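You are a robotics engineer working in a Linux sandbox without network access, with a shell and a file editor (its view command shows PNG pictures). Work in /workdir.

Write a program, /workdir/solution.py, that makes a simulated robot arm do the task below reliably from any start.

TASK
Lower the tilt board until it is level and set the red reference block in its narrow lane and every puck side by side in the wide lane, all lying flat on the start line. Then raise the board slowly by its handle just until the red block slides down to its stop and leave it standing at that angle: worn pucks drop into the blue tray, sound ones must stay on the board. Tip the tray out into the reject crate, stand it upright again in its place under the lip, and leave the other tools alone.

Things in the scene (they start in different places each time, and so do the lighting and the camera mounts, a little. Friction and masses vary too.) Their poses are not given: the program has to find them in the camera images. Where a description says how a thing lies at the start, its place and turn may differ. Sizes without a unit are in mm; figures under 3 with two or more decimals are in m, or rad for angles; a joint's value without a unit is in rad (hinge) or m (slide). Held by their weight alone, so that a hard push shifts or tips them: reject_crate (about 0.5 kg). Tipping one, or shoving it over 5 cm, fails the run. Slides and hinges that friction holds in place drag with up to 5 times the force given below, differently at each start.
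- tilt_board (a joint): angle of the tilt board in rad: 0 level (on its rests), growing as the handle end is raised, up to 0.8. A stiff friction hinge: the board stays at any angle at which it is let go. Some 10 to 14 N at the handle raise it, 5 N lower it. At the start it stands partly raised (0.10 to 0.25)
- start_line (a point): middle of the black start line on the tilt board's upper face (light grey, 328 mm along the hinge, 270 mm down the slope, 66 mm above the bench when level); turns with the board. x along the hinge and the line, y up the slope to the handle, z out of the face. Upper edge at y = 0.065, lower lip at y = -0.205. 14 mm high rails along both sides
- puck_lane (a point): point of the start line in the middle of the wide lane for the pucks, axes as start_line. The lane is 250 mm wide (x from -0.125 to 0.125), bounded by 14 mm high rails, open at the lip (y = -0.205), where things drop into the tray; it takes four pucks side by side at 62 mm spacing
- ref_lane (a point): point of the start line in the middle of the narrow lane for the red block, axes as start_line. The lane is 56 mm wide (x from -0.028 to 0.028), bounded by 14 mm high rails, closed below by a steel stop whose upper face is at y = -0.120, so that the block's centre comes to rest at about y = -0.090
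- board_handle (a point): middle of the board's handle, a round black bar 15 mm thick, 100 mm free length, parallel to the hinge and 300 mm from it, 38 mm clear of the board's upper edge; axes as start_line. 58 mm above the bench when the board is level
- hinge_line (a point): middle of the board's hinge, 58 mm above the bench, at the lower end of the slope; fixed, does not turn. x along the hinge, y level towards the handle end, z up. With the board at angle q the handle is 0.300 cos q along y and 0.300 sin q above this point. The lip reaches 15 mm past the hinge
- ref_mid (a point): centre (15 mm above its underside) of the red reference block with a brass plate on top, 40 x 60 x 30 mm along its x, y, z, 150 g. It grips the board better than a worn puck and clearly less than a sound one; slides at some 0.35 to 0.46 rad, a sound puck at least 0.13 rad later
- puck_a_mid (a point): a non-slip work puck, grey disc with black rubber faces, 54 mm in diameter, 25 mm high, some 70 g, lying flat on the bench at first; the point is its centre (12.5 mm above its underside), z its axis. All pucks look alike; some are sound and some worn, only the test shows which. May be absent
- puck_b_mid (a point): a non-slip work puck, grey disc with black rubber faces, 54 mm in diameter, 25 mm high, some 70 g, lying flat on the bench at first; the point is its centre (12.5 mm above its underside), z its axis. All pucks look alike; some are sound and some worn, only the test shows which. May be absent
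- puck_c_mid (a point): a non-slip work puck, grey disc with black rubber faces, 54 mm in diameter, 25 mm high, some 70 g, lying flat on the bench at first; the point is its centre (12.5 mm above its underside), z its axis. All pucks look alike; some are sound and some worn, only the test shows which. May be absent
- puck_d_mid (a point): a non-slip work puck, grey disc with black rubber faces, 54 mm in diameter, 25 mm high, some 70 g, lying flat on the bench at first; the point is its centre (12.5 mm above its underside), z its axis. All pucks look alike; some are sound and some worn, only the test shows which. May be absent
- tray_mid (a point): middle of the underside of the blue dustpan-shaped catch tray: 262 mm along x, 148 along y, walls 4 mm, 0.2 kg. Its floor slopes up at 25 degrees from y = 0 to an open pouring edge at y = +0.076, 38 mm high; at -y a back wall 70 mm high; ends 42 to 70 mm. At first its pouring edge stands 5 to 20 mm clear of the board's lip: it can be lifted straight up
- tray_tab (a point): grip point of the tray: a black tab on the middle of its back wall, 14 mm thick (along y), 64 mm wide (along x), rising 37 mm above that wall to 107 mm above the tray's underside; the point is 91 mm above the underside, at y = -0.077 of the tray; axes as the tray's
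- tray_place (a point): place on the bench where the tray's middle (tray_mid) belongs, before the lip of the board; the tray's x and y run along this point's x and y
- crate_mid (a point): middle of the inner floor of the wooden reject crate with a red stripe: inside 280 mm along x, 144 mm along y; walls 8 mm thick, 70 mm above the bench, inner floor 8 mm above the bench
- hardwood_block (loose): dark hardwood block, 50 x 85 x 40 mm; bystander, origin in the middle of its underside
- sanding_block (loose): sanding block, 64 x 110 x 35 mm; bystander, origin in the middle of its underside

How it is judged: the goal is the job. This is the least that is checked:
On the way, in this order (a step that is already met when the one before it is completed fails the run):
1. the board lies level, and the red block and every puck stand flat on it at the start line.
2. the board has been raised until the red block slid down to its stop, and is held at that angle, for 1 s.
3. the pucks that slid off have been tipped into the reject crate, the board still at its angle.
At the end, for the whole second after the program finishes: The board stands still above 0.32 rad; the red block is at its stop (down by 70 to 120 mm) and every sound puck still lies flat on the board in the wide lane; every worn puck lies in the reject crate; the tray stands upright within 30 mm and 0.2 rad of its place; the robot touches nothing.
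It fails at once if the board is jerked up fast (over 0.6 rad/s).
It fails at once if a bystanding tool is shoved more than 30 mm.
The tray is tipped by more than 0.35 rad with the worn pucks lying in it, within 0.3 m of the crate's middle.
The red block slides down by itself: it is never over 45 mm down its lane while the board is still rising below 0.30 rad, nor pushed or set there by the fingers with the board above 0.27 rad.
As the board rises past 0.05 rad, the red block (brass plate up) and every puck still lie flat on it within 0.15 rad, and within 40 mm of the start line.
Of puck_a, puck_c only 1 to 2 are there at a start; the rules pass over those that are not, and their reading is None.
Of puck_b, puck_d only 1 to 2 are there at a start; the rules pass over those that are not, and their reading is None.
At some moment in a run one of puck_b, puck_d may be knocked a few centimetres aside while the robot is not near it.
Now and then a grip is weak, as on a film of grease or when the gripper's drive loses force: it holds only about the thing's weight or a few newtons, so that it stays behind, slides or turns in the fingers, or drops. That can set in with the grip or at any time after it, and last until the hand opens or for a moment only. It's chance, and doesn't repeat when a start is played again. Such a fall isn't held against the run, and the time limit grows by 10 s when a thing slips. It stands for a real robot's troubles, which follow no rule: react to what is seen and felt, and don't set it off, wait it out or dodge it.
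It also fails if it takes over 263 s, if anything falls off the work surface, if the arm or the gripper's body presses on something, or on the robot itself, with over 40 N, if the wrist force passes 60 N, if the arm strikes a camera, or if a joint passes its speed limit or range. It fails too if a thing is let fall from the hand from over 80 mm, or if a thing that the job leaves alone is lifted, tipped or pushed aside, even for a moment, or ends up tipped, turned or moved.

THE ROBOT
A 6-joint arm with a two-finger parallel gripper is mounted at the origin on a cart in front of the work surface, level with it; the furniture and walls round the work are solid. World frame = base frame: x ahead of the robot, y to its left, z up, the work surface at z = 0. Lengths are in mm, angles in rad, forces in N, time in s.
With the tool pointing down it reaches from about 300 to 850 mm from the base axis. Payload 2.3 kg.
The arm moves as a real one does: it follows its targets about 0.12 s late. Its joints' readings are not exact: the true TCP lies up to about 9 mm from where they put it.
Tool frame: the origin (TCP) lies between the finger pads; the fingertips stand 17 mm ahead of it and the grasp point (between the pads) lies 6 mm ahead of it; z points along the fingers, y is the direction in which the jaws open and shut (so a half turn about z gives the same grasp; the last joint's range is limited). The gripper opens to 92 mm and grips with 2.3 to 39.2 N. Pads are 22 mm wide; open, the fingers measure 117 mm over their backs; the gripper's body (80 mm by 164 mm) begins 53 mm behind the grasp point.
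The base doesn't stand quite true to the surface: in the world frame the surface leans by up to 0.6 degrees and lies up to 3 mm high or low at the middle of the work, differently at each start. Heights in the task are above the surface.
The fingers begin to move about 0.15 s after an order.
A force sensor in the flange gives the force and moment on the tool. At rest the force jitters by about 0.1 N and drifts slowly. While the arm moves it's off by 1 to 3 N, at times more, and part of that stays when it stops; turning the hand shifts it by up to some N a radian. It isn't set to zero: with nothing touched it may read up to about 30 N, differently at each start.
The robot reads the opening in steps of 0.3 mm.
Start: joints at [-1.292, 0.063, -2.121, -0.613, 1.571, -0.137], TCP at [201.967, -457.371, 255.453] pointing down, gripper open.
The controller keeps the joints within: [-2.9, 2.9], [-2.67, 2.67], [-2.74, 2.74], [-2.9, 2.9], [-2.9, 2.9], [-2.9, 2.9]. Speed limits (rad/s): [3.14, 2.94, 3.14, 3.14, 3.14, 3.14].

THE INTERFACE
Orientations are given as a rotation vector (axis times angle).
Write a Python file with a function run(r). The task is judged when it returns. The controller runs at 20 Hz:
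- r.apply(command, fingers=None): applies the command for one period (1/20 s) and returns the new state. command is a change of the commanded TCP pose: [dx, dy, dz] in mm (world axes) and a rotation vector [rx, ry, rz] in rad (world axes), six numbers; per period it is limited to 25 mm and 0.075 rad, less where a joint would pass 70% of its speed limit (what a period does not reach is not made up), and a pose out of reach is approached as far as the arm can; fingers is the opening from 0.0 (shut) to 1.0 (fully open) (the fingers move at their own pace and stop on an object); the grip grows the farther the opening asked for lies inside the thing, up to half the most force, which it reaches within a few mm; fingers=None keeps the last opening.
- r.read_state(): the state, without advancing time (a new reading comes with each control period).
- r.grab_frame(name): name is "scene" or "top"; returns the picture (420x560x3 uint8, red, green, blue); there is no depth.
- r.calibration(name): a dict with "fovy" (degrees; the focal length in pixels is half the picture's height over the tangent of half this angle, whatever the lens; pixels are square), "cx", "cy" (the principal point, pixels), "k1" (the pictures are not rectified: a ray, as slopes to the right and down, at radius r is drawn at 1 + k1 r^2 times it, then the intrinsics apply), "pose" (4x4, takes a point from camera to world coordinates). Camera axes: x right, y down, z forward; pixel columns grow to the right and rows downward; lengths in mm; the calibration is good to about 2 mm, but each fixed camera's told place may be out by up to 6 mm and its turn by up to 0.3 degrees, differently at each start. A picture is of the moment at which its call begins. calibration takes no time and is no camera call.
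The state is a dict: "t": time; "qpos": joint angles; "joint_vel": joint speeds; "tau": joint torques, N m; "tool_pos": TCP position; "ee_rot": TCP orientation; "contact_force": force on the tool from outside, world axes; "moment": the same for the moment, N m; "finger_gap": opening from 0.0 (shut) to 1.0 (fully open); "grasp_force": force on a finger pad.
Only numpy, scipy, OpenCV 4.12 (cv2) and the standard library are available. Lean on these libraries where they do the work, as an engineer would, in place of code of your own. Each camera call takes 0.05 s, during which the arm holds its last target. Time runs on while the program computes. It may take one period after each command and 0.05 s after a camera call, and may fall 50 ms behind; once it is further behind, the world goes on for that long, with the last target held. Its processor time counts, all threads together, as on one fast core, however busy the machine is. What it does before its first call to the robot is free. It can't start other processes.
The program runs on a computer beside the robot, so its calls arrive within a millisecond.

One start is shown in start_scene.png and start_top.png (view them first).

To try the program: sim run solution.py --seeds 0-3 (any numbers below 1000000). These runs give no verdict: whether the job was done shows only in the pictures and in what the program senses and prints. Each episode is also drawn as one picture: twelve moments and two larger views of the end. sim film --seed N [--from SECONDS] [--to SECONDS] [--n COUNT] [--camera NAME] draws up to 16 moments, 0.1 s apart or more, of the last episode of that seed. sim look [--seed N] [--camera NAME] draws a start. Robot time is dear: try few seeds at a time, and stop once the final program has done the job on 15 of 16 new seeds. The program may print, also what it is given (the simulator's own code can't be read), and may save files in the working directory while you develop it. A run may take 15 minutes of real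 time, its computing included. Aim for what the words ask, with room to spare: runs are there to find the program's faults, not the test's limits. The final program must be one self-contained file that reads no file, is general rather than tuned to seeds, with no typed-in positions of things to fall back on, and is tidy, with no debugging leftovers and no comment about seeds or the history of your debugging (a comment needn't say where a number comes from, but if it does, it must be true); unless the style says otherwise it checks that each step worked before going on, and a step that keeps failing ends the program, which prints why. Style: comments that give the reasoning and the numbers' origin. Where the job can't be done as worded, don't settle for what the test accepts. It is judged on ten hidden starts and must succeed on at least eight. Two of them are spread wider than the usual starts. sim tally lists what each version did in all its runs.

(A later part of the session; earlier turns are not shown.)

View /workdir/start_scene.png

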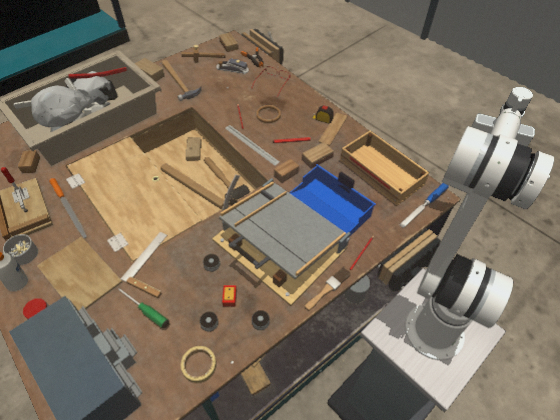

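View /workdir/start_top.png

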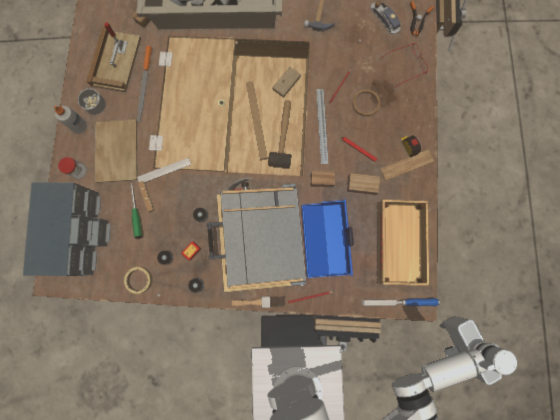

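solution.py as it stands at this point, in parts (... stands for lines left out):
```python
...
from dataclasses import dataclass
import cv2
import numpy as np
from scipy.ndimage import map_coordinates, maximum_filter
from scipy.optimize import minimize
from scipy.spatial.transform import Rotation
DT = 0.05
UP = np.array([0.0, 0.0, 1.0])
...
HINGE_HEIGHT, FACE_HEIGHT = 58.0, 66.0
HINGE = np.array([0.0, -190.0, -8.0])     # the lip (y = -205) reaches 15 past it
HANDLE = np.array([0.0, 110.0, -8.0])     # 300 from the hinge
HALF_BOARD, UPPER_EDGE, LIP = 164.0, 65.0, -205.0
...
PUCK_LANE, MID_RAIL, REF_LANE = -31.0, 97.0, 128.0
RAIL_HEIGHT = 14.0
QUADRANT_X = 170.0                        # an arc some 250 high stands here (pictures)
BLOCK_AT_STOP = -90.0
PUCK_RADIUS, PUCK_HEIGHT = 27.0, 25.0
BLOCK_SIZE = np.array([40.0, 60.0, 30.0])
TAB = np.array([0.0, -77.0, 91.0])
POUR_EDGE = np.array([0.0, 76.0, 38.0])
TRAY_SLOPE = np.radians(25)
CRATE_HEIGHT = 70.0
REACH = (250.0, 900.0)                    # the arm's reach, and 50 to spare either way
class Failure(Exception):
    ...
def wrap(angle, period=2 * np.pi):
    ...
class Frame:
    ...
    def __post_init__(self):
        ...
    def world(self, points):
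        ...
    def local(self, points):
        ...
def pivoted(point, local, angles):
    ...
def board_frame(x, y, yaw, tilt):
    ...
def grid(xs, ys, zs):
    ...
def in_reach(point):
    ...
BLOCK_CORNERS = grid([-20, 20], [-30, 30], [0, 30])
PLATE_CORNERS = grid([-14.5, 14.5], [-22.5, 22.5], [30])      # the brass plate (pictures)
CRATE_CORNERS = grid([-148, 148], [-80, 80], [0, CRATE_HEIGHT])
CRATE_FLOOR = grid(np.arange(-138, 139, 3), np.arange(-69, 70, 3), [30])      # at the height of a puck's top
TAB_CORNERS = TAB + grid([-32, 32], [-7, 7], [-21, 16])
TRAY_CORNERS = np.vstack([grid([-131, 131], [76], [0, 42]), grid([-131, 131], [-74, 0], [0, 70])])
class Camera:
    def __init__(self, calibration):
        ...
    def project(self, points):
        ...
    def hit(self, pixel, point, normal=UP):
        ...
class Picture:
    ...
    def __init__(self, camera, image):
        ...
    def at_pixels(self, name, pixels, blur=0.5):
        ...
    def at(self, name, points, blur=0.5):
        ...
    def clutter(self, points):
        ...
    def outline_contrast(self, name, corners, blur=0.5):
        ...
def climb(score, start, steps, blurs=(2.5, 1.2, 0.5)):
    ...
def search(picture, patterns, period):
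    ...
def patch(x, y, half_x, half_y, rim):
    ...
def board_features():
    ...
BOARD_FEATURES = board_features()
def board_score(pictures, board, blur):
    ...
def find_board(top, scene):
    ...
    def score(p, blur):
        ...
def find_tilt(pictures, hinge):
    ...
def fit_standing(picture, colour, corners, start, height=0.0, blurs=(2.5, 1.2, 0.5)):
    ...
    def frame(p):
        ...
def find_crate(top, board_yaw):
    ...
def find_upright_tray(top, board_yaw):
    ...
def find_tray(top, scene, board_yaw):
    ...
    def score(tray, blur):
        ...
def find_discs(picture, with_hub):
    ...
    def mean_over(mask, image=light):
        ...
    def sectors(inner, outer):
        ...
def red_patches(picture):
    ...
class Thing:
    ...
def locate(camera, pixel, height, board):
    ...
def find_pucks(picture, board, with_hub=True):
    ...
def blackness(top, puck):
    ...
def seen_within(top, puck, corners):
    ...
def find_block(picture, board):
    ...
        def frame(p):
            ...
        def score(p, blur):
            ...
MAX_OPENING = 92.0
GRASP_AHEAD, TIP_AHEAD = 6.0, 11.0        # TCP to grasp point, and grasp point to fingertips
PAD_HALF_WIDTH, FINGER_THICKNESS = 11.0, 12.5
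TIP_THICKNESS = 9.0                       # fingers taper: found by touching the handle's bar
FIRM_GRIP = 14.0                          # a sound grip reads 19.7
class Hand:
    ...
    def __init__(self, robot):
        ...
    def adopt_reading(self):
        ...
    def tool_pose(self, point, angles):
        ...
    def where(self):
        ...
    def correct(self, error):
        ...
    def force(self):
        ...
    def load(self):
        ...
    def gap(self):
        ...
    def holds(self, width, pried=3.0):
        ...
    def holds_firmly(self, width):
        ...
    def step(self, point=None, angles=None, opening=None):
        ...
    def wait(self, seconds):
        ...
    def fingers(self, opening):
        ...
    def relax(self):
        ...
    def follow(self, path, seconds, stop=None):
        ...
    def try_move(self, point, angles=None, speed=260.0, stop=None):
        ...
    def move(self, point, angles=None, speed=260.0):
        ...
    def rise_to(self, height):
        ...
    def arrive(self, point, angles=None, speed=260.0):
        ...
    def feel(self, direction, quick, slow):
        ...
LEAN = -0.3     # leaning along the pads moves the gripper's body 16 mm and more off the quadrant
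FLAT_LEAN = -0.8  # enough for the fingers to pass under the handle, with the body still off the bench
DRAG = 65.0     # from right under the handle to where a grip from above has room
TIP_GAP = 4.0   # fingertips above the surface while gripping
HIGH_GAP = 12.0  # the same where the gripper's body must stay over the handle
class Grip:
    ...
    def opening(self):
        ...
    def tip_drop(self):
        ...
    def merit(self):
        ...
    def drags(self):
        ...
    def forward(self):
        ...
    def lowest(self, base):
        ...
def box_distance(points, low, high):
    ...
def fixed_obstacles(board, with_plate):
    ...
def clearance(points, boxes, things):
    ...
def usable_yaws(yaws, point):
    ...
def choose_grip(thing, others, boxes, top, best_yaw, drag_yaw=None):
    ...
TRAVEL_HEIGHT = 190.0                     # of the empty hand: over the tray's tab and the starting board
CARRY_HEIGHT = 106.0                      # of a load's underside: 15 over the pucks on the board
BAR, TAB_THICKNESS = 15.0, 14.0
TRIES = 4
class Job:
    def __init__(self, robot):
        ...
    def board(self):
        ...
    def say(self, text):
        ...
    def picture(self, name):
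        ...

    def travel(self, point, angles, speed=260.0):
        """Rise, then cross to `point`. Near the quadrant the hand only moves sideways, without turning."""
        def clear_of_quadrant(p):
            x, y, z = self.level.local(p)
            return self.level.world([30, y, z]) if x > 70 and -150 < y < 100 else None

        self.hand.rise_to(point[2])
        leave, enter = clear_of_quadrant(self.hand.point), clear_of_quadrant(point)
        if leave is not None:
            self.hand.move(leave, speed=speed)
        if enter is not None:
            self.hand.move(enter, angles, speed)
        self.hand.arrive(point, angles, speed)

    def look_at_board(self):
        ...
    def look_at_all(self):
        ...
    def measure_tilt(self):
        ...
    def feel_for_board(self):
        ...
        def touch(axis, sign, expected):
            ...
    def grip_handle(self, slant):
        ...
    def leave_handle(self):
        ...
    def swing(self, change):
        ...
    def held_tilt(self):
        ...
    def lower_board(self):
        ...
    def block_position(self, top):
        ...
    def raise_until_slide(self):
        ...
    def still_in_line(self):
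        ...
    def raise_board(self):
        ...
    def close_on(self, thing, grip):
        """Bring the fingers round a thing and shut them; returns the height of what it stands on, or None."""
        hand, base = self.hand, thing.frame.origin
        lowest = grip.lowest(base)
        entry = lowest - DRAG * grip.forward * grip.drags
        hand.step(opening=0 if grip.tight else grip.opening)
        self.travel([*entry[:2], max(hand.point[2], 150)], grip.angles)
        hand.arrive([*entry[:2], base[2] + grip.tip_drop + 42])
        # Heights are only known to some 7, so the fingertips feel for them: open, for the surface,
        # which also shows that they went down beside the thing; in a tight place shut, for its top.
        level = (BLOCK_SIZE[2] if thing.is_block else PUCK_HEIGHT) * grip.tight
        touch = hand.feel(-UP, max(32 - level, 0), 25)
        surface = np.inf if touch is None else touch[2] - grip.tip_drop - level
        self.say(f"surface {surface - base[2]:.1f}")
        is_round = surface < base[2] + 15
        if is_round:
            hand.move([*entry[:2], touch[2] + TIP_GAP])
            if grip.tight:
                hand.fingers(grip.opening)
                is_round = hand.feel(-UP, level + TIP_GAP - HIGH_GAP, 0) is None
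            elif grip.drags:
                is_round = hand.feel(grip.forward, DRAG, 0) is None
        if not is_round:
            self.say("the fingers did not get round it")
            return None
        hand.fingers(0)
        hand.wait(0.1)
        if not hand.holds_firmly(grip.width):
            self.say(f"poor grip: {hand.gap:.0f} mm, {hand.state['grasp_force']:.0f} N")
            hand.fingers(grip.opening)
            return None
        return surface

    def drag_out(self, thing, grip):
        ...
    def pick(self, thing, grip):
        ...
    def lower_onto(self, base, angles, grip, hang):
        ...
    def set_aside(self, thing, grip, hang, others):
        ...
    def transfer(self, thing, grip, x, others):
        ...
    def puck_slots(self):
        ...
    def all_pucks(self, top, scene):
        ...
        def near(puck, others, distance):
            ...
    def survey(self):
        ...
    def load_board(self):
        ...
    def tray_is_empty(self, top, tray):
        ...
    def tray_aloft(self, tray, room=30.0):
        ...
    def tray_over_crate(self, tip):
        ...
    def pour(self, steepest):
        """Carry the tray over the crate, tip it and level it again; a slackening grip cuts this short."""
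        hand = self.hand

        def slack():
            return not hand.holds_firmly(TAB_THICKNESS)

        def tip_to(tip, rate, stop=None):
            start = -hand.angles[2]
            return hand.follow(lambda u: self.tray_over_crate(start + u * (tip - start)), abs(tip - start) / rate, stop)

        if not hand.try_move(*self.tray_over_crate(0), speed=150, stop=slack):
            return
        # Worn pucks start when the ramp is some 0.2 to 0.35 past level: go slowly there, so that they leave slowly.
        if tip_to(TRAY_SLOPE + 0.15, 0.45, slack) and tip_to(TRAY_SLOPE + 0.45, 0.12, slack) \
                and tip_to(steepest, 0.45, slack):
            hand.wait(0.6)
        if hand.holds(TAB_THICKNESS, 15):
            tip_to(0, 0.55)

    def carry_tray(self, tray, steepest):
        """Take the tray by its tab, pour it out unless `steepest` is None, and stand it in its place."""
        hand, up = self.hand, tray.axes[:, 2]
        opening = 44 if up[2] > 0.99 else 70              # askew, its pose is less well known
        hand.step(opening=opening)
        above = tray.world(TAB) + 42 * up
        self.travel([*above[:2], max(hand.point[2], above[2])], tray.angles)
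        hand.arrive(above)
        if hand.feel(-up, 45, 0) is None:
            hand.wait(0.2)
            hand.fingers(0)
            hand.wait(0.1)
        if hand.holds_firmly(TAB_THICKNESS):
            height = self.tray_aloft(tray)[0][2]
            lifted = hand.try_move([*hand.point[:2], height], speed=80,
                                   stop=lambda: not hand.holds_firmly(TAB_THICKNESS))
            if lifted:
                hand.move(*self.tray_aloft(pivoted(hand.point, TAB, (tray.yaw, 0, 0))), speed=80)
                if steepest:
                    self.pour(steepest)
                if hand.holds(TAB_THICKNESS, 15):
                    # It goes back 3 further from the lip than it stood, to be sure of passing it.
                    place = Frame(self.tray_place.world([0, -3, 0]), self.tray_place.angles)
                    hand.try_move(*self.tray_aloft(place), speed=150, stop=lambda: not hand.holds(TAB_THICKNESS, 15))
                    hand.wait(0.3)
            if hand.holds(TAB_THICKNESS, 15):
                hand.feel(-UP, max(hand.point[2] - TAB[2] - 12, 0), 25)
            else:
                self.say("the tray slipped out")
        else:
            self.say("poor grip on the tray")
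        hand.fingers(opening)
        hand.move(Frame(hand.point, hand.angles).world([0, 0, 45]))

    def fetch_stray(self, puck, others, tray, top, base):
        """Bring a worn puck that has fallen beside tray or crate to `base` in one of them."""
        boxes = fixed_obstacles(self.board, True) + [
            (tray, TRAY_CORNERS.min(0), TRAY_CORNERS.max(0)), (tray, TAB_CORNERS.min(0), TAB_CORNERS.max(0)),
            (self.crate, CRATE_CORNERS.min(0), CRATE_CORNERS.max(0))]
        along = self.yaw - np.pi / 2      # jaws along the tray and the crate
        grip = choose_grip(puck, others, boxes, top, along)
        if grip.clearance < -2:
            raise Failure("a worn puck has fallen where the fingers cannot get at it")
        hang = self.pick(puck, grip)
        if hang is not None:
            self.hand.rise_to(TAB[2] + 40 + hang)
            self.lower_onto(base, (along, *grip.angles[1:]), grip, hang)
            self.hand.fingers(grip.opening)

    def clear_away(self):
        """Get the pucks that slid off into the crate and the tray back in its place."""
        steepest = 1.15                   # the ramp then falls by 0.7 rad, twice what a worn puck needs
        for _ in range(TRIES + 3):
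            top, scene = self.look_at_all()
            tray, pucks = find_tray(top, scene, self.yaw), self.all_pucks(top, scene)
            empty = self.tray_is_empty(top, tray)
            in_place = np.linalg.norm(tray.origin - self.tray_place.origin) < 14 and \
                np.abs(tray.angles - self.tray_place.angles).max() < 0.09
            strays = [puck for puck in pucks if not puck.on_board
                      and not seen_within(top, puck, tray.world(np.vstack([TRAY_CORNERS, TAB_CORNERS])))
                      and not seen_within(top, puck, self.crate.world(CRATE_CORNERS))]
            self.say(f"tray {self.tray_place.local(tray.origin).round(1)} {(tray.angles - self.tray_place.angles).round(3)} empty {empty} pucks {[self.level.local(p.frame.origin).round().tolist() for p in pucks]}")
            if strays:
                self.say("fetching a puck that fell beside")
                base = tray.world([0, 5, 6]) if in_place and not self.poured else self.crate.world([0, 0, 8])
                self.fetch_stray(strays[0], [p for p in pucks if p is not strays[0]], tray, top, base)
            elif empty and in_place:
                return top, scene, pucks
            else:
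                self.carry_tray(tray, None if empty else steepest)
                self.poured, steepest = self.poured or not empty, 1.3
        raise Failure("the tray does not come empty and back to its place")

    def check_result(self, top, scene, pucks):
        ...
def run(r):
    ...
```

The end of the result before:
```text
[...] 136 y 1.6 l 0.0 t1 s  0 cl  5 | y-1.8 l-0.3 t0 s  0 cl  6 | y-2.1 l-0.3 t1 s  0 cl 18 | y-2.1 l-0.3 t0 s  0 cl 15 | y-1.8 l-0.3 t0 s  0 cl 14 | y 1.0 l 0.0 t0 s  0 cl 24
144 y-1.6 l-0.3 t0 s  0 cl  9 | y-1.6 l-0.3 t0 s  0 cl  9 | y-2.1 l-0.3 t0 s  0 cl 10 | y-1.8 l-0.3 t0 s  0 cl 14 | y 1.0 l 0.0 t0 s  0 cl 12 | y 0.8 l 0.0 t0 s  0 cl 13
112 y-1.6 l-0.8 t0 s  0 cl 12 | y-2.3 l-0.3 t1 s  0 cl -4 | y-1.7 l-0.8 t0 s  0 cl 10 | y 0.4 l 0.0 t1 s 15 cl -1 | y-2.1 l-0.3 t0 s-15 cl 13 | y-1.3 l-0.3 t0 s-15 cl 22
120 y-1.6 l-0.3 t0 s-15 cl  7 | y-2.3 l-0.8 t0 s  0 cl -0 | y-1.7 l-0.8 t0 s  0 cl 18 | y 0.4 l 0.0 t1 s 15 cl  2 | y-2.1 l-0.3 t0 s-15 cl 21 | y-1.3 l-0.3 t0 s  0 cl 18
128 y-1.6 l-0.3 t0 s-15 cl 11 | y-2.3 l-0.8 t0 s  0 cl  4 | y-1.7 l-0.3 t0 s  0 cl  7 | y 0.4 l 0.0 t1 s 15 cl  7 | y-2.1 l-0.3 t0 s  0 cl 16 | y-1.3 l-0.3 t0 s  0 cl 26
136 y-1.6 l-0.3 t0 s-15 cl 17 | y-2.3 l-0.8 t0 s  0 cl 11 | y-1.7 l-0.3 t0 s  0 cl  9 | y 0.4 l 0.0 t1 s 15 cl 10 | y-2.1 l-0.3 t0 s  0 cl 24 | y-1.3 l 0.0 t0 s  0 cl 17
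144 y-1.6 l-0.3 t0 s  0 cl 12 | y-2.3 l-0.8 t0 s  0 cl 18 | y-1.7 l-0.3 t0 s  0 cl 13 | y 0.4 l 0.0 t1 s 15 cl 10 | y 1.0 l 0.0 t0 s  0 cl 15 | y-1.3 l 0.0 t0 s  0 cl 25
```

```bash
cd /workdir; cat > dev/stageA.py <<'E'

def run(r):
    job=Job(r);job.feel_for_board();job.lower_board()
    top,block,pucks=job.survey()
    p=min(pucks,key=lambda p:np.linalg.norm(job.level.local(p.frame.origin)[:2]-[0,110]))
    g=Grip((job.yaw-np.pi/2,FLAT_LEAN,0),54.0);h=job.hand
    print('stage',job.close_on(p,g));x=job.level.local(p.frame.origin)[0]
    h.move([*job.level.world([x,116,0])[:2],h.point[2]+1],speed=30);h.fingers(74);h.move(h.point-70*g.forward,speed=60)
    try: job.load_board()
    except Failure as f: print('Stopped',f)
E
cat > dev/stageB.py <<'E'

def run(r):
    job=Job(r);job.feel_for_board();job.lower_board()
    top,block,pucks=job.survey();h=job.hand
    p=max(pucks,key=lambda p:job.level.local(p.frame.origin)[1])
    job.fetch_stray(p,[x for x in pucks if x is not p]+[block],job.tray_place,top,job.tray_place.world([0,5,6]))
    ap=job.all_pucks;job.all_pucks=lambda t,s:[q for q in ap(t,s) if job.level.local(q.frame.origin)[1]<0]
    st=h.step;S={'n':0}
    def step(point=None,angles=None,opening=None):
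        if S['n']==0 and 10<h.gap<16 and h.point[2]>150 and (COND):
            S['n']=1;opening=15.0;job.say('STAGED slack')
        st(point,angles,opening)
    h.step=step
    try: job.clear_away();job.say('cleared')
    except Failure as f: print('Stopped',f)
E
cat > dev/stage.sh <<'E'
cd /workdir; cat dev/part1.py dev/part2.py > solution.py
sed "s/COND/$3/" dev/stage$1.py | cat solution.py - dev/wrap.py > dev/staged_$1$2.py
sim run dev/staged_$1$2.py --seeds $2 > /tmp/s_$2.txt 2>&1; sed 's/np.float64//g' /tmp/s_$2.txt | sed -E 's/([0-9]\.[0-9]{3})[0-9]+/\1/g' > /tmp/s_$2.out
k=$(grep -oP 'key \K\d+' /tmp/s_$2.txt); mv data/k$k.pkl data/run$2.pkl
E
bash dev/stage.sh A 22 x & bash dev/stage.sh B 1 "job.crate.local(h.point)[1]<20" & bash dev/stage.sh B 10 "h.angles[2]<-0.3" & wait; cat /tmp/s_{22,1,10}.out
```

```text
seed 22: ran (125.53 s, 3.68 s of it while the program computed)
  peaks (forces smoothed over 0.04 s; joint_speed as a share of its limit): {'wrist_N': 28.17, 'joint_speed': 0.51}
  printed:
       0.8 s  board at 0.17 rad, 2 pucks
      16.5 s  arm less camera: [4.  2.3 6.8] mm
      22.4 s  lowering: drag 7 N, rests felt: True, at -0.016
      33.8 s  surface -1.8
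    stage -1.795
      47.9 s  seen [-83.4 315.4] [-213.5  237.3] [ -4.3 119.2] yaw -0.261
      48.2 s  moving the block to x = 128.0 Grip(angles=((-0.334), -0.3, 0), width=(60.0), tight=False, shift=0.0, cost=(0.182), clearance=(41.723))
      56.4 s  surface -1.9
      63.0 s  early -1.5
      70.5 s  seen [126.4  -0.7] [-213.5  237.3] [ -4.1 119.1] yaw 0.036
      70.8 s  moving a puck to x = -81.7 Grip(angles=((-0.073), 0, 0), width=54.0, tight=False, shift=0.0, cost=(6.800e-17), clearance=(88.231))
      78.7 s  surface -2.3
      84.2 s  early -2.3
      90.8 s  seen [126.4  -0.7] [-83.3  -0.3] [ -4.1 119.1] yaw 0.035
      91.0 s  pulling a thing from under the handle Grip(angles=((-1.644), -0.8, 0), width=54.0, tight=False, shift=0.0, cost=(19.715), clearance=(12.718))
      98.8 s  surface -2.1
     107.9 s  seen [126.4  -0.7] [ -2.7 183.6] [-83.3  -0.3] yaw 0.035
     108.0 s  moving a puck to x = 19.7 Grip(angles=((1.496), 0, 0), width=54.0, tight=False, shift=0.0, cost=(1.099), clearance=(23.637))
     114.6 s  surface -1.4
     120.9 s  early -1.6
     124.1 s  seen [126.4  -0.7] [21.4 -0.4] [-83.2  -0.3] yaw 0.036
    key 91116056
    qmin [-1.29 -0.69 -2.59 -1.42  0.95 -1.05] qmax [ 0.74  1.2  -0.51  0.62  1.74  2.48]
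seed 22 drawn, picture: /workdir/pics/film_40_22.png
1 run
seed 1: ran (79.19 s, 5.89 s of it while the program computed)
  peaks (forces smoothed over 0.04 s; joint_speed as a share of its limit): {'wrist_N': 25.01, 'joint_speed': 0.7}
  printed:
       0.8 s  board at 0.10 rad, 2 pucks
      17.7 s  arm less camera: [ 7.8 -6.7  6. ] mm
      22.5 s  lowering: drag 6 N, rests felt: True, at 0.003
      33.9 s  surface 2.2
      44.0 s  early 3.7
      48.4 s  tray [-0.3  0.5  0. ] [-0.  0.  0.] empty False pucks [[-45.0, -330.0, -66.0]]
      56.6 s  STAGED slack
      72.5 s  tray [  -6.5 -178.9   53.9] [0.151 0.073 0.87 ] empty False pucks [[-62.0, -525.0, -66.0]]
    Stopped the arm cannot reach [ 520. -480.  249.]
    key 87878379
    qmin [-1.29 -0.09 -2.28 -1.29  1.55 -1.14] qmax [0.72 1.23 0.06 1.16 1.96 2.34]
seed 1 drawn, picture: /workdir/pics/film_42_1.png
1 run
seed 10: ran (72.13 s, 1.48 s of it while the program computed)
  peaks (forces smoothed over 0.04 s; joint_speed as a share of its limit): {'wrist_N': 25.43, 'joint_speed': 0.44}
  printed:
       0.8 s  board at 0.18 rad, 2 pucks
      16.5 s  arm less camera: [ 3. -2.  8.] mm
      22.3 s  lowering: drag 7 N, rests felt: True, at 0.003
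      33.4 s  surface 3.1
      42.4 s  early 10.8
      46.8 s  tray [0.2 0.7 0. ] [0.002 0.    0.   ] empty False pucks [[-36.0, -295.0, -66.0]]
      57.3 s  STAGED slack
    Stopped the tray is not to be seen
    key 94320482
    qmin [-1.29 -0.12 -2.31 -1.35  1.31 -0.93] qmax [ 0.62  0.93 -1.39 -0.5   1.75  2.28]
seed 10 drawn, picture: /workdir/pics/film_41_10.png
1 run
```

```bash
cd /workdir; cat > /tmp/v.py <<'E'
import pickle,cv2,numpy as np,sys
rows=[]
for s in sys.argv[1:]:
  L,P,cal=pickle.load(open(f'data/run{s}.pkl','rb'))
  t=[p for p in P if p[1]=='top'][-1];c=[p for p in P if p[1]=='scene'][-1]
  rows.append(np.hstack([cv2.resize(cv2.imdecode(t[2],1)[170:330,250:470,::-1],None,fx=3.5,fy=3.5,interpolation=cv2.INTER_CUBIC),cv2.resize(cv2.imdecode(c[2],1)[100:260,260:480,::-1],None,fx=3.5,fy=3.5,interpolation=cv2.INTER_CUBIC)]))
cv2.imwrite('/tmp/a.png',np.vstack(rows))
E
python3 /tmp/v.py 1 10; python3 - <<'E'
import pickle,numpy as np
np.set_printoptions(precision=2,suppress=True,linewidth=200)
for sd,t0 in ((1,56.5),(10,57.2)):
  L,P,cal=pickle.load(open(f'/workdir/data/run{sd}.pkl','rb'))
  for i,s in enumerate(L):
    if t0<s['t']<t0+1 or (t0<s['t']<t0+10 and i%8==0): print(round(s['t'],2),s['tool_pos'].round(),s['contact_force'].round(1),s['moment'],round(s['finger_gap']*92,1),round(s['grasp_force'],1))
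E
```

View /tmp/a.png

```text
56.52 [ 526. -310.  204.] [ 3.3 -4.7 -7. ] [-0.1   0.03 -0.05] 13.8 19.6
56.57 [ 526. -321.  204.] [ 3.  -5.1 -7.4] [-0.11  0.03 -0.06] 13.8 19.6
56.62 [ 526. -332.  204.] [ 3.  -4.5 -6.8] [-0.11  0.02 -0.04] 13.8 19.6
56.67 [ 526. -343.  204.] [ 2.5 -3.3 -7.9] [-0.11  0.03 -0.04] 13.8 19.6
56.72 [ 526. -354.  204.] [ 4.  -3.1 -6.8] [-0.12  0.03 -0.04] 13.8 19.6
56.77 [ 526. -366.  203.] [ 3.9 -3.9 -6.6] [-0.14  0.02 -0.06] 13.8 19.6
56.82 [ 526. -377.  204.] [ 3.5 -3.8 -4.2] [ 0.01  0.04 -0.05] 14.7 0.0
56.87 [ 527. -389.  204.] [ 3.5 -3.7 -2.3] [-0.05  0.04 -0.04] 14.7 0.0
56.92 [ 527. -398.  205.] [ 3.4 -5.5 -1.9] [-0.11  0.02 -0.04] 15.0 0.0
56.97 [ 528. -401.  204.] [ 3.1 -5.5 -3.7] [-0.1   0.03 -0.05] 15.0 0.0
57.02 [ 527. -400.  204.] [ 3.  -4.8 -3.5] [-0.07  0.04 -0.05] 15.0 0.0
57.07 [ 526. -396.  203.] [ 3.5 -4.9 -3.8] [-0.04  0.03 -0.06] 15.0 0.0
57.12 [ 525. -389.  202.] [ 2.9 -5.5 -4. ] [-0.01  0.05 -0.05] 15.0 0.0
57.17 [ 525. -381.  203.] [ 2.4 -4.3 -3.6] [-0.02  0.03 -0.06] 15.0 0.0
57.22 [ 525. -373.  203.] [ 3.  -3.5 -4.6] [-0.01  0.03 -0.06] 15.0 0.0
57.27 [ 526. -364.  204.] [ 2.9 -3.  -5.2] [-0.    0.04 -0.05] 15.0 0.0
57.32 [ 526. -354.  204.] [ 3.1 -3.7 -4.6] [-0.01  0.04 -0.06] 15.0 0.0
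57.37 [ 525. -343.  204.] [ 3.6 -3.9 -3.9] [-0.    0.03 -0.06] 15.0 0.0
57.42 [ 525. -332.  204.] [ 2.5 -4.7 -3.1] [ 0.    0.04 -0.05] 15.0 0.0
57.47 [ 525. -320.  204.] [ 3.1 -4.7 -3.2] [ 0.01  0.03 -0.05] 15.0 0.0
57.72 [ 524. -267.  204.] [ 3.7 -3.4 -3. ] [ 0.04  0.04 -0.06] 15.0 0.0
58.12 [ 525. -238.  204.] [ 2.5 -4.8 -3.3] [ 0.01  0.03 -0.05] 15.0 0.0
58.52 [ 525. -238.  198.] [ 3.1 -4.3 -4. ] [ 0.01  0.04 -0.04] 15.0 0.0
58.92 [ 525. -238.  186.] [ 3.1 -4.5 -4. ] [ 0.01  0.04 -0.05] 15.0 0.0
59.32 [ 525. -238.  174.] [ 3.7 -4.5 -3.8] [ 0.01  0.03 -0.05] 15.0 0.0
59.72 [ 525. -238.  162.] [ 2.7 -4.2 -3.5] [ 0.01  0.04 -0.06] 15.0 0.0
60.12 [ 525. -238.  150.] [ 2.8 -4.3 -3.8] [ 0.    0.03 -0.06] 15.0 0.0
60.52 [ 525. -238.  138.] [ 2.7 -4.8 -3.9] [ 0.02  0.04 -0.05] 15.0 0.0
60.92 [ 525. -238.  126.] [ 3.2 -3.9 -3.8] [ 0.02  0.03 -0.05] 15.0 0.0
61.32 [ 524. -238.  114.] [ 3.1 -4.9 -3.7] [ 0.    0.03 -0.06] 15.0 0.0
61.72 [ 525. -238.  111.] [ 3.2 -4.4 -3.2] [ 0.01  0.02 -0.05] 15.0 0.0
62.12 [ 525. -238.  107.] [ 3.7 -4.7 -3.4] [ 0.01  0.03 -0.05] 15.0 0.0
62.52 [ 525. -238.  103.] [ 3.4 -4.9 -3.7] [ 0.02  0.03 -0.06] 15.0 0.0
62.92 [ 525. -238.   99.] [ 3.7 -4.5 -3.9] [ 0.01  0.03 -0.05] 15.0 0.0
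63.32 [ 525. -238.   95.] [ 3.9 -4.8 -4.1] [ 0.01  0.04 -0.05] 15.0 0.0
63.72 [ 525. -238.   91.] [ 3.5 -4.9 -3.5] [ 0.01  0.03 -0.06] 15.0 0.0
64.12 [ 525. -238.   91.] [ 3.5 -4.5 -3.7] [ 0.01  0.02 -0.05] 43.6 0.0
64.52 [ 523. -237.  103.] [ 3.2 -4.4 -4.5] [ 0.01  0.04 -0.05] 43.9 0.0
64.92 [ 524. -238.  139.] [ 3.4 -4.7 -4.2] [ 0.01  0.04 -0.05] 43.9 0.0
65.32 [ 524. -238.  220.] [ 3.7 -3.7 -4.2] [ 0.01  0.04 -0.05] 43.9 0.0
65.72 [ 523. -240.  261.] [ 4.  -4.3 -3.9] [ 0.03  0.01 -0.06] 43.9 0.0
66.12 [ 481. -269.  261.] [ 2.5 -5.6 -4.4] [ 0.03  0.02 -0.04] 43.9 0.0
57.23 [ 499. -550.  229.] [ 3.2 13.9  6.1] [-0.47  0.3  -0.24] 13.8 19.6
57.28 [ 499. -553.  232.] [ 3.8 14.6  6.8] [-0.43  0.31 -0.24] 13.8 19.6
57.33 [ 499. -556.  236.] [ 3.3 13.5  5.5] [-0.38  0.3  -0.25] 13.8 19.6
57.38 [ 499. -559.  238.] [ 4.1 13.4  7.1] [-0.35  0.33 -0.23] 13.8 19.6
57.43 [ 499. -561.  241.] [ 4.  13.8  7. ] [-0.32  0.33 -0.25] 13.8 19.6
57.48 [ 500. -564.  244.] [ 5.1 13.3 10. ] [-0.27  0.34 -0.24] 14.7 0.2
57.53 [ 500. -566.  246.] [ 4.5 13.7 11.4] [-0.38  0.35 -0.24] 14.7 0.0
57.58 [ 500. -567.  246.] [ 4.2 13.6 10.3] [-0.33  0.33 -0.24] 15.0 0.0
57.63 [ 500. -566.  244.] [ 4.  12.8  9.8] [-0.28  0.34 -0.24] 15.0 0.0
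57.68 [ 500. -565.  243.] [ 4.2 13.5 10.4] [-0.34  0.33 -0.25] 15.0 0.0
57.73 [ 500. -564.  241.] [ 4.2 14.8 10.1] [-0.35  0.34 -0.24] 15.0 0.0
57.78 [ 501. -562.  239.] [ 3.3 13.2 10.4] [-0.37  0.33 -0.24] 15.0 0.0
57.83 [ 501. -560.  237.] [ 3.1 13.  10.1] [-0.37  0.32 -0.23] 15.0 0.0
57.88 [ 501. -557.  236.] [ 3.6 13.5 10.2] [-0.4   0.34 -0.22] 15.0 0.0
57.93 [ 501. -554.  233.] [ 2.8 12.4 11.2] [-0.42  0.35 -0.21] 15.0 0.0
57.98 [ 501. -551.  230.] [ 3.5 12.9 10. ] [-0.43  0.31 -0.21] 15.0 0.0
58.03 [ 501. -547.  227.] [ 4.  12.8  9.9] [-0.44  0.32 -0.2 ] 15.0 0.0
58.08 [ 501. -543.  223.] [ 4.5 13.6  9.4] [-0.47  0.32 -0.21] 15.0 0.0
58.13 [ 501. -539.  219.] [ 3.7 13.3  9.4] [-0.48  0.31 -0.21] 15.0 0.0
58.18 [ 500. -536.  216.] [ 3.5 14.   9. ] [-0.51  0.3  -0.22] 15.0 0.0
58.53 [ 499. -524.  206.] [ 3.1 13.4  9. ] [-0.54  0.29 -0.22] 15.0 0.0
58.93 [ 500. -482.  206.] [ 2.8 13.7 10.3] [-0.54  0.28 -0.23] 15.0 0.0
59.33 [ 500. -404.  206.] [ 2.6 14.   9.5] [-0.52  0.29 -0.24] 15.0 0.0
59.73 [ 501. -311.  206.] [ 4.3 13.3  9.2] [-0.47  0.29 -0.23] 15.0 0.0
60.13 [ 502. -232.  206.] [ 3.8 13.9  9.5] [-0.47  0.3  -0.24] 15.0 0.0
60.53 [ 503. -190.  205.] [ 3.4 14.3  9.8] [-0.49  0.31 -0.27] 15.0 0.0
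60.93 [ 503. -186.  206.] [ 3.7 13.7  9.1] [-0.49  0.31 -0.26] 15.0 0.0
61.33 [ 503. -185.  195.] [ 4.5 13.9  9.9] [-0.52  0.34 -0.26] 15.0 0.0
61.73 [ 503. -185.  183.] [ 3.5 13.   9.4] [-0.49  0.31 -0.25] 15.0 0.0
62.13 [ 503. -185.  171.] [ 3.5 14.   9.4] [-0.5   0.3  -0.27] 15.0 0.0
62.53 [ 503. -185.  159.] [ 3.6 14.4  9.8] [-0.52  0.31 -0.28] 15.0 0.0
62.93 [ 503. -185.  147.] [ 4.2 14.   8.7] [-0.5   0.31 -0.25] 15.0 0.0
63.33 [ 503. -185.  135.] [ 3.4 13.8  9.2] [-0.5   0.31 -0.26] 15.0 0.0
63.73 [ 503. -185.  123.] [ 3.9 14.5  9.9] [-0.51  0.32 -0.27] 15.0 0.0
64.13 [ 503. -185.  115.] [ 3.6 13.6  9.8] [-0.49  0.3  -0.26] 15.0 0.0
64.53 [ 503. -185.  111.] [ 3.6 14.2 10.3] [-0.53  0.33 -0.27] 15.0 0.0
64.93 [ 503. -185.  107.] [ 4.1 14.2  9.6] [-0.52  0.32 -0.27] 15.0 0.0
65.33 [ 503. -185.  103.] [ 3.6 14.5  9.5] [-0.51  0.31 -0.27] 15.0 0.0
65.73 [ 503. -185.   99.] [ 3.9 13.8  9.3] [-0.49  0.3  -0.27] 15.0 0.0
66.13 [ 503. -185.   95.] [ 4.  14.1 10.3] [-0.52  0.33 -0.27] 15.0 0.0
66.53 [ 503. -185.   92.] [ 3.9 13.9  9.6] [-0.51  0.31 -0.26] 23.0 0.0
66.93 [ 503. -185.   92.] [ 3.9 14.1  9.5] [-0.5   0.31 -0.26] 43.9 0.0
```

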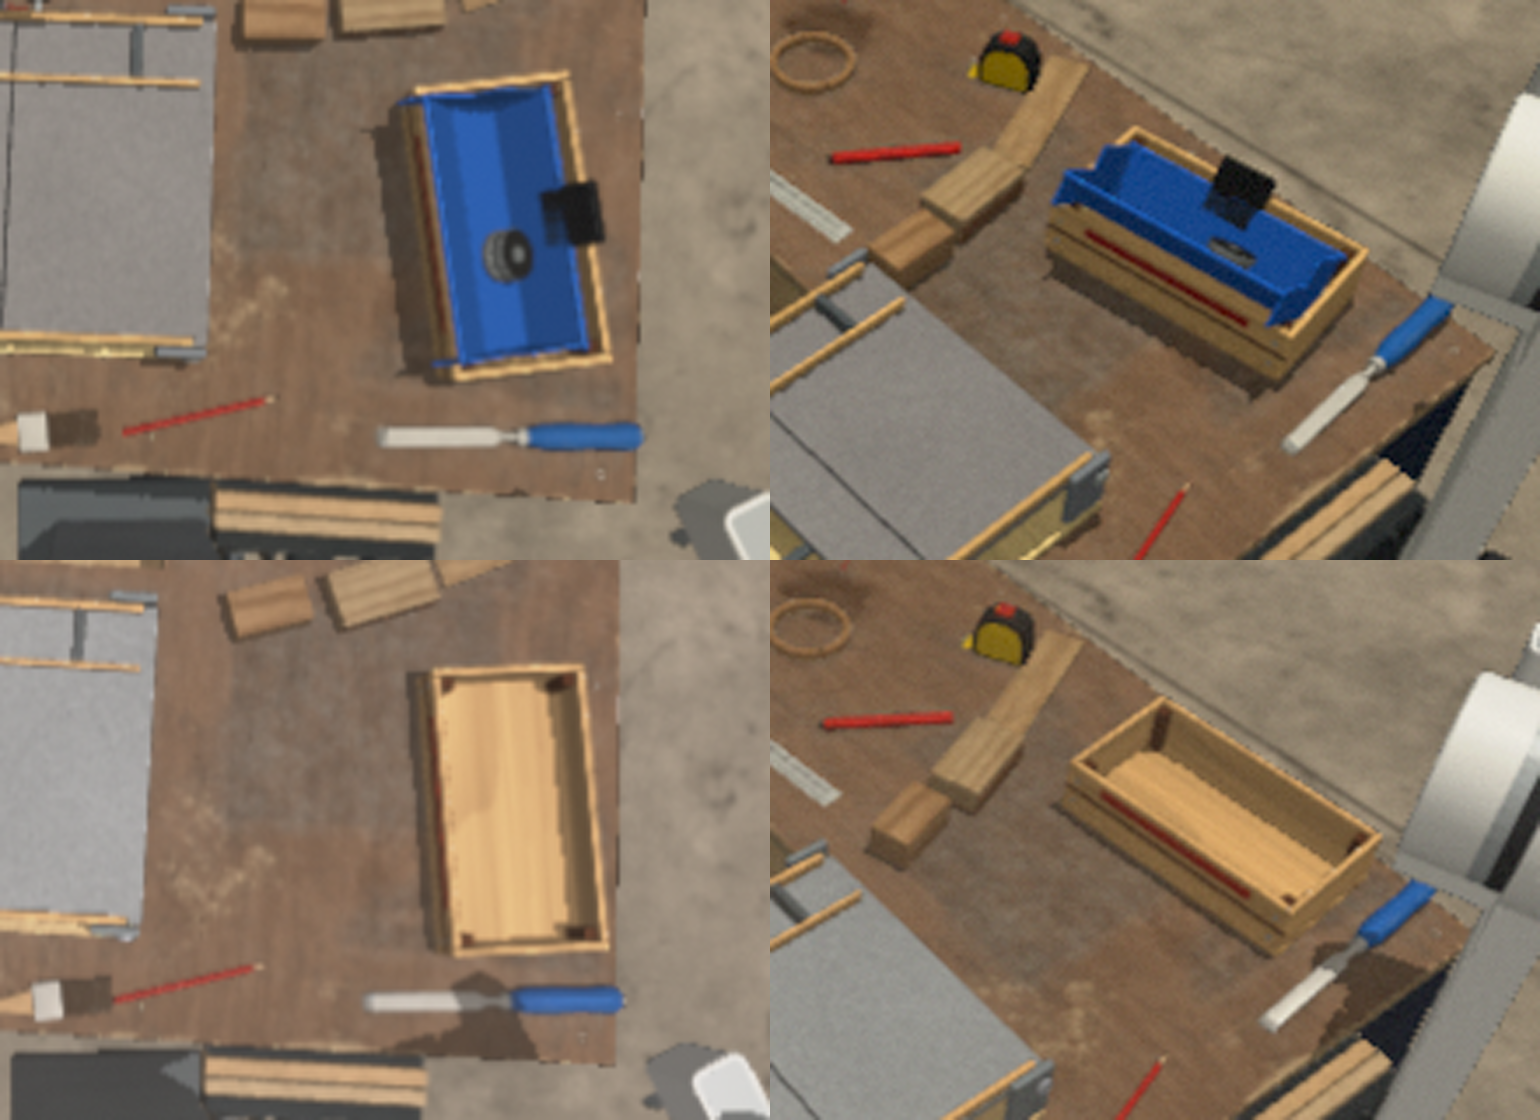

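```bash
cd /workdir; python3 - <<'E'
s=open('dev/part2.py').read()
s=s.replace('''        if enter is not None:
            self.hand.move(enter, angles, speed)
''','''        # A long straight way may pass so near the base that the elbow folds up: go round.
        start, way = self.hand.point, point - self.hand.point
        part = -(start[:2] @ way[:2]) / max(way[:2] @ way[:2], 1.0)
        nearest = (start + part * way)[:2]
        if 0 < part < 1 and np.linalg.norm(nearest) < 350:
            self.hand.move([*nearest * 430 / np.linalg.norm(nearest), max(start[2], point[2])],
                           self.hand.angles + part * (angles - self.hand.angles), speed)
        if enter is not None:
            self.hand.move(enter, angles, speed)
''').replace('''        self.hand.rise_to(point[2])
        leave''','''        point = np.array(point)
        self.hand.rise_to(point[2])
        leave''')
s=s.replace('''        self.travel([*entry[:2], max(hand.point[2], 150)], grip.angles)
        hand.arrive([*entry[:2], base[2] + grip.tip_drop + 42])''','''        self.travel([*entry[:2], max(hand.point[2], 150)], (grip.angles[0], max(grip.angles[1], LEAN), 0))
        hand.arrive([*entry[:2], base[2] + grip.tip_drop + 42], grip.angles)''')
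a=s.index("    def carry_tray");b=s.index("    def fetch_stray")
s=s[:a]+'''    def holds_tray(self):
        """Whether the tab is still between the jaws, even if the tray's weight pries them apart."""
        return self.hand.holds(TAB_THICKNESS, pried=25)

    def lift_tray(self, tray, opening):
        """Grip the tab and lift the tray level above the crate's rim; False if the grip does not hold."""
        hand = self.hand
        # The arm cannot follow a tray that has fallen far backwards; the jaws turn it as it comes free.
        pose = Frame(tray.world(TAB), (*tray.angles[:2], min(tray.angles[2], 0.35)))
        above = pose.world([0, 0, 42])
        hand.step(opening=opening)
        self.travel([*above[:2], max(hand.point[2], above[2])], (tray.yaw, 0, 0))
        hand.arrive(above, pose.angles)
        hand.feel(-pose.axes[:, 2], 45, 0)
        hand.wait(0.2)
        hand.fingers(0)
        hand.wait(0.1)

        def slack():
            return not self.holds_tray() or hand.state["grasp_force"] < FIRM_GRIP

        height = max(self.tray_aloft(pivoted(hand.point, TAB, a))[0][2] for a in (tray.angles, pose.angles))
        if slack() or not hand.try_move([*hand.point[:2], height], speed=80, stop=slack):
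            return False
        return hand.try_move(*self.tray_aloft(pivoted(hand.point, TAB, (tray.yaw, 0, 0))), speed=80)

    def carry_tray(self, tray, steepest):
        """Take the tray by its tab, pour it out unless `steepest` is None, and stand it in its place."""
        hand = self.hand
        opening = 44 if tray.axes[2, 2] > 0.99 else 70    # askew, its pose is less well known
        if self.lift_tray(tray, opening):
            if steepest:
                self.pour(steepest)
            if self.holds_tray():
                # It goes back 3 further from the lip than it stood, to be sure of passing it.
                place = Frame(self.tray_place.world([0, -3, 0]), self.tray_place.angles)
                hand.try_move(*self.tray_aloft(place), speed=150, stop=lambda: not self.holds_tray())
        else:
            self.say("poor grip on the tray")
        hand.wait(0.3)
        if self.holds_tray():
            hand.feel(-UP, max(hand.point[2] - TAB[2] - 12, 0), 25)
        else:
            self.say("the tray slipped out")
        hand.fingers(opening)
        hand.move(Frame(hand.point, hand.angles).world([0, 0, 45]))

'''+s[b:]
s=s.replace("        if hand.holds(TAB_THICKNESS, 15):\n            tip_to(0","        if self.holds_tray():\n            tip_to(0")
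s=s.replace('''            tip_to(0, 0.55)''','''            tip_to(0, 0.55, lambda: not self.holds_tray())''')
s=s.replace('''        if not hand.try_move(*self.tray_over_crate(0), speed=150, stop=slack):
            return
''','''        if not hand.try_move(*self.tray_over_crate(0), speed=150, stop=slack):
            self.say("the grip on the tray slackened")
            return
''').replace('''            hand.wait(0.6)
        if self.holds_tray''','''            hand.wait(0.6)
            self.poured = True
        else:
            self.say("the grip on the tray slackened")
        if self.holds_tray''').replace("                self.poured, steepest = self.poured or not empty, 1.3\n","").replace('''        steepest = 1.15                   # the ramp then falls by 0.7 rad, twice what a worn puck needs
''','').replace('''                self.carry_tray(tray, None if empty else steepest)
''','''                # Tipped by 1.15 the ramp falls by 0.7, twice what a worn puck needs; a second go is steeper.
                self.carry_tray(tray, None if empty else 1.3 if self.poured else 1.15)
''')
open('dev/part2.py','w').write(s)
s=open('dev/stageB.py').read()
s=s.replace("        st(point,angles,opening)","        elif 0<S['n']<8:\n            S['n']+=1\n            if S['n']==8: opening=0\n        st(point,angles,opening)")
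open('dev/stageB.py','w').write(s)
E
bash dev/stage.sh B 1 "job.crate.local(h.point)[1]<20" & bash dev/stage.sh B 7 "job.tray_place.local(h.point)[1]<-130" & wait; cat /tmp/s_{1,7}.out; python3 /tmp/v.py 1 7
```

View /tmp/a.png

```text
seed 1: ran (140.76 s, 16.96 s of it while the program computed)
  peaks (forces smoothed over 0.04 s; joint_speed as a share of its limit): {'wrist_N': 24.99, 'joint_speed': 0.55}
  printed:
       0.8 s  board at 0.10 rad, 2 pucks
      17.6 s  arm less camera: [ 7.8 -6.7  6. ] mm
      22.5 s  lowering: drag 6 N, rests felt: True, at 0.003
      34.0 s  surface 2.2
      44.1 s  early 3.7
      48.5 s  tray [-0.3  0.5  0. ] [-0.  0.  0.] empty False pucks [[-45.0, -330.0, -66.0]]
      56.7 s  STAGED slack
      56.9 s  the grip on the tray slackened
      57.6 s  the tray slipped out
      67.0 s  tray [  -9.9 -178.6   54.9] [0.151 0.075 0.872] empty False pucks [[-66.0, -526.0, -66.0]]
      73.0 s  poor grip on the tray
      73.3 s  the tray slipped out
      82.4 s  tray [  -6.8 -195.2   55.2] [0.143 0.075 0.862] empty False pucks [[-20.0, -608.0, -66.0]]
      88.5 s  poor grip on the tray
      88.8 s  the tray slipped out
      97.9 s  tray [  -2.7 -205.7   58.8] [0.147 0.009 0.716] empty False pucks [[-60.0, -559.0, -66.0]]
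     125.6 s  tray [-3.3 -2.4  0. ] [0.011 0.    0.   ] empty True pucks [[-65.0, -616.0, -66.0]]
     125.6 s  fetching a puck that fell beside
     129.2 s  surface 10.5
     135.8 s  early 63.5
     139.3 s  tray [-3.2 -2.7  0. ] [0.009 0.    0.   ] empty True pucks [[-42.0, -448.0, -66.0]]
     139.3 s  cleared
    key 87878379
    qmin [-1.29 -0.09 -2.28 -2.11  0.78 -1.1 ] qmax [ 0.72  1.   -0.85  0.27  1.76  2.34]
seed 1 drawn, picture: /workdir/pics/film_43_1.png
1 run
seed 7: ran (89.54 s, 2.04 s of it while the program computed)
  peaks (forces smoothed over 0.04 s; joint_speed as a share of its limit): {'wrist_N': 25.26, 'joint_speed': 0.43}
  printed:
       0.9 s  board at 0.20 rad, 2 pucks
      16.1 s  arm less camera: [ 1.1 -0.9  7.2] mm
      22.2 s  lowering: drag 7 N, rests felt: True, at 0.004
      33.3 s  surface 5.4
      44.0 s  early 1.2
      48.1 s  tray [-0.2  2.3  0. ] [-0.001  0.     0.   ] empty False pucks [[-34.0, -323.0, -66.0]]
      55.9 s  STAGED slack
      56.1 s  the grip on the tray slackened
      56.8 s  the tray slipped out
      60.9 s  tray [ 26.8 -29.5   0. ] [0.035 0.    0.   ] empty False pucks [[-8.0, -353.0, -66.0]]
      88.1 s  tray [-1.  -3.4  0. ] [0.011 0.    0.   ] empty True pucks []
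      88.1 s  cleared
    key 79583824
    qmin [-1.29 -0.04 -2.35 -1.84  0.68 -0.99] qmax [ 0.78  1.06 -1.13 -0.38  1.77  2.21]
seed 7 drawn, picture: /workdir/pics/film_44_7.png
1 run
```

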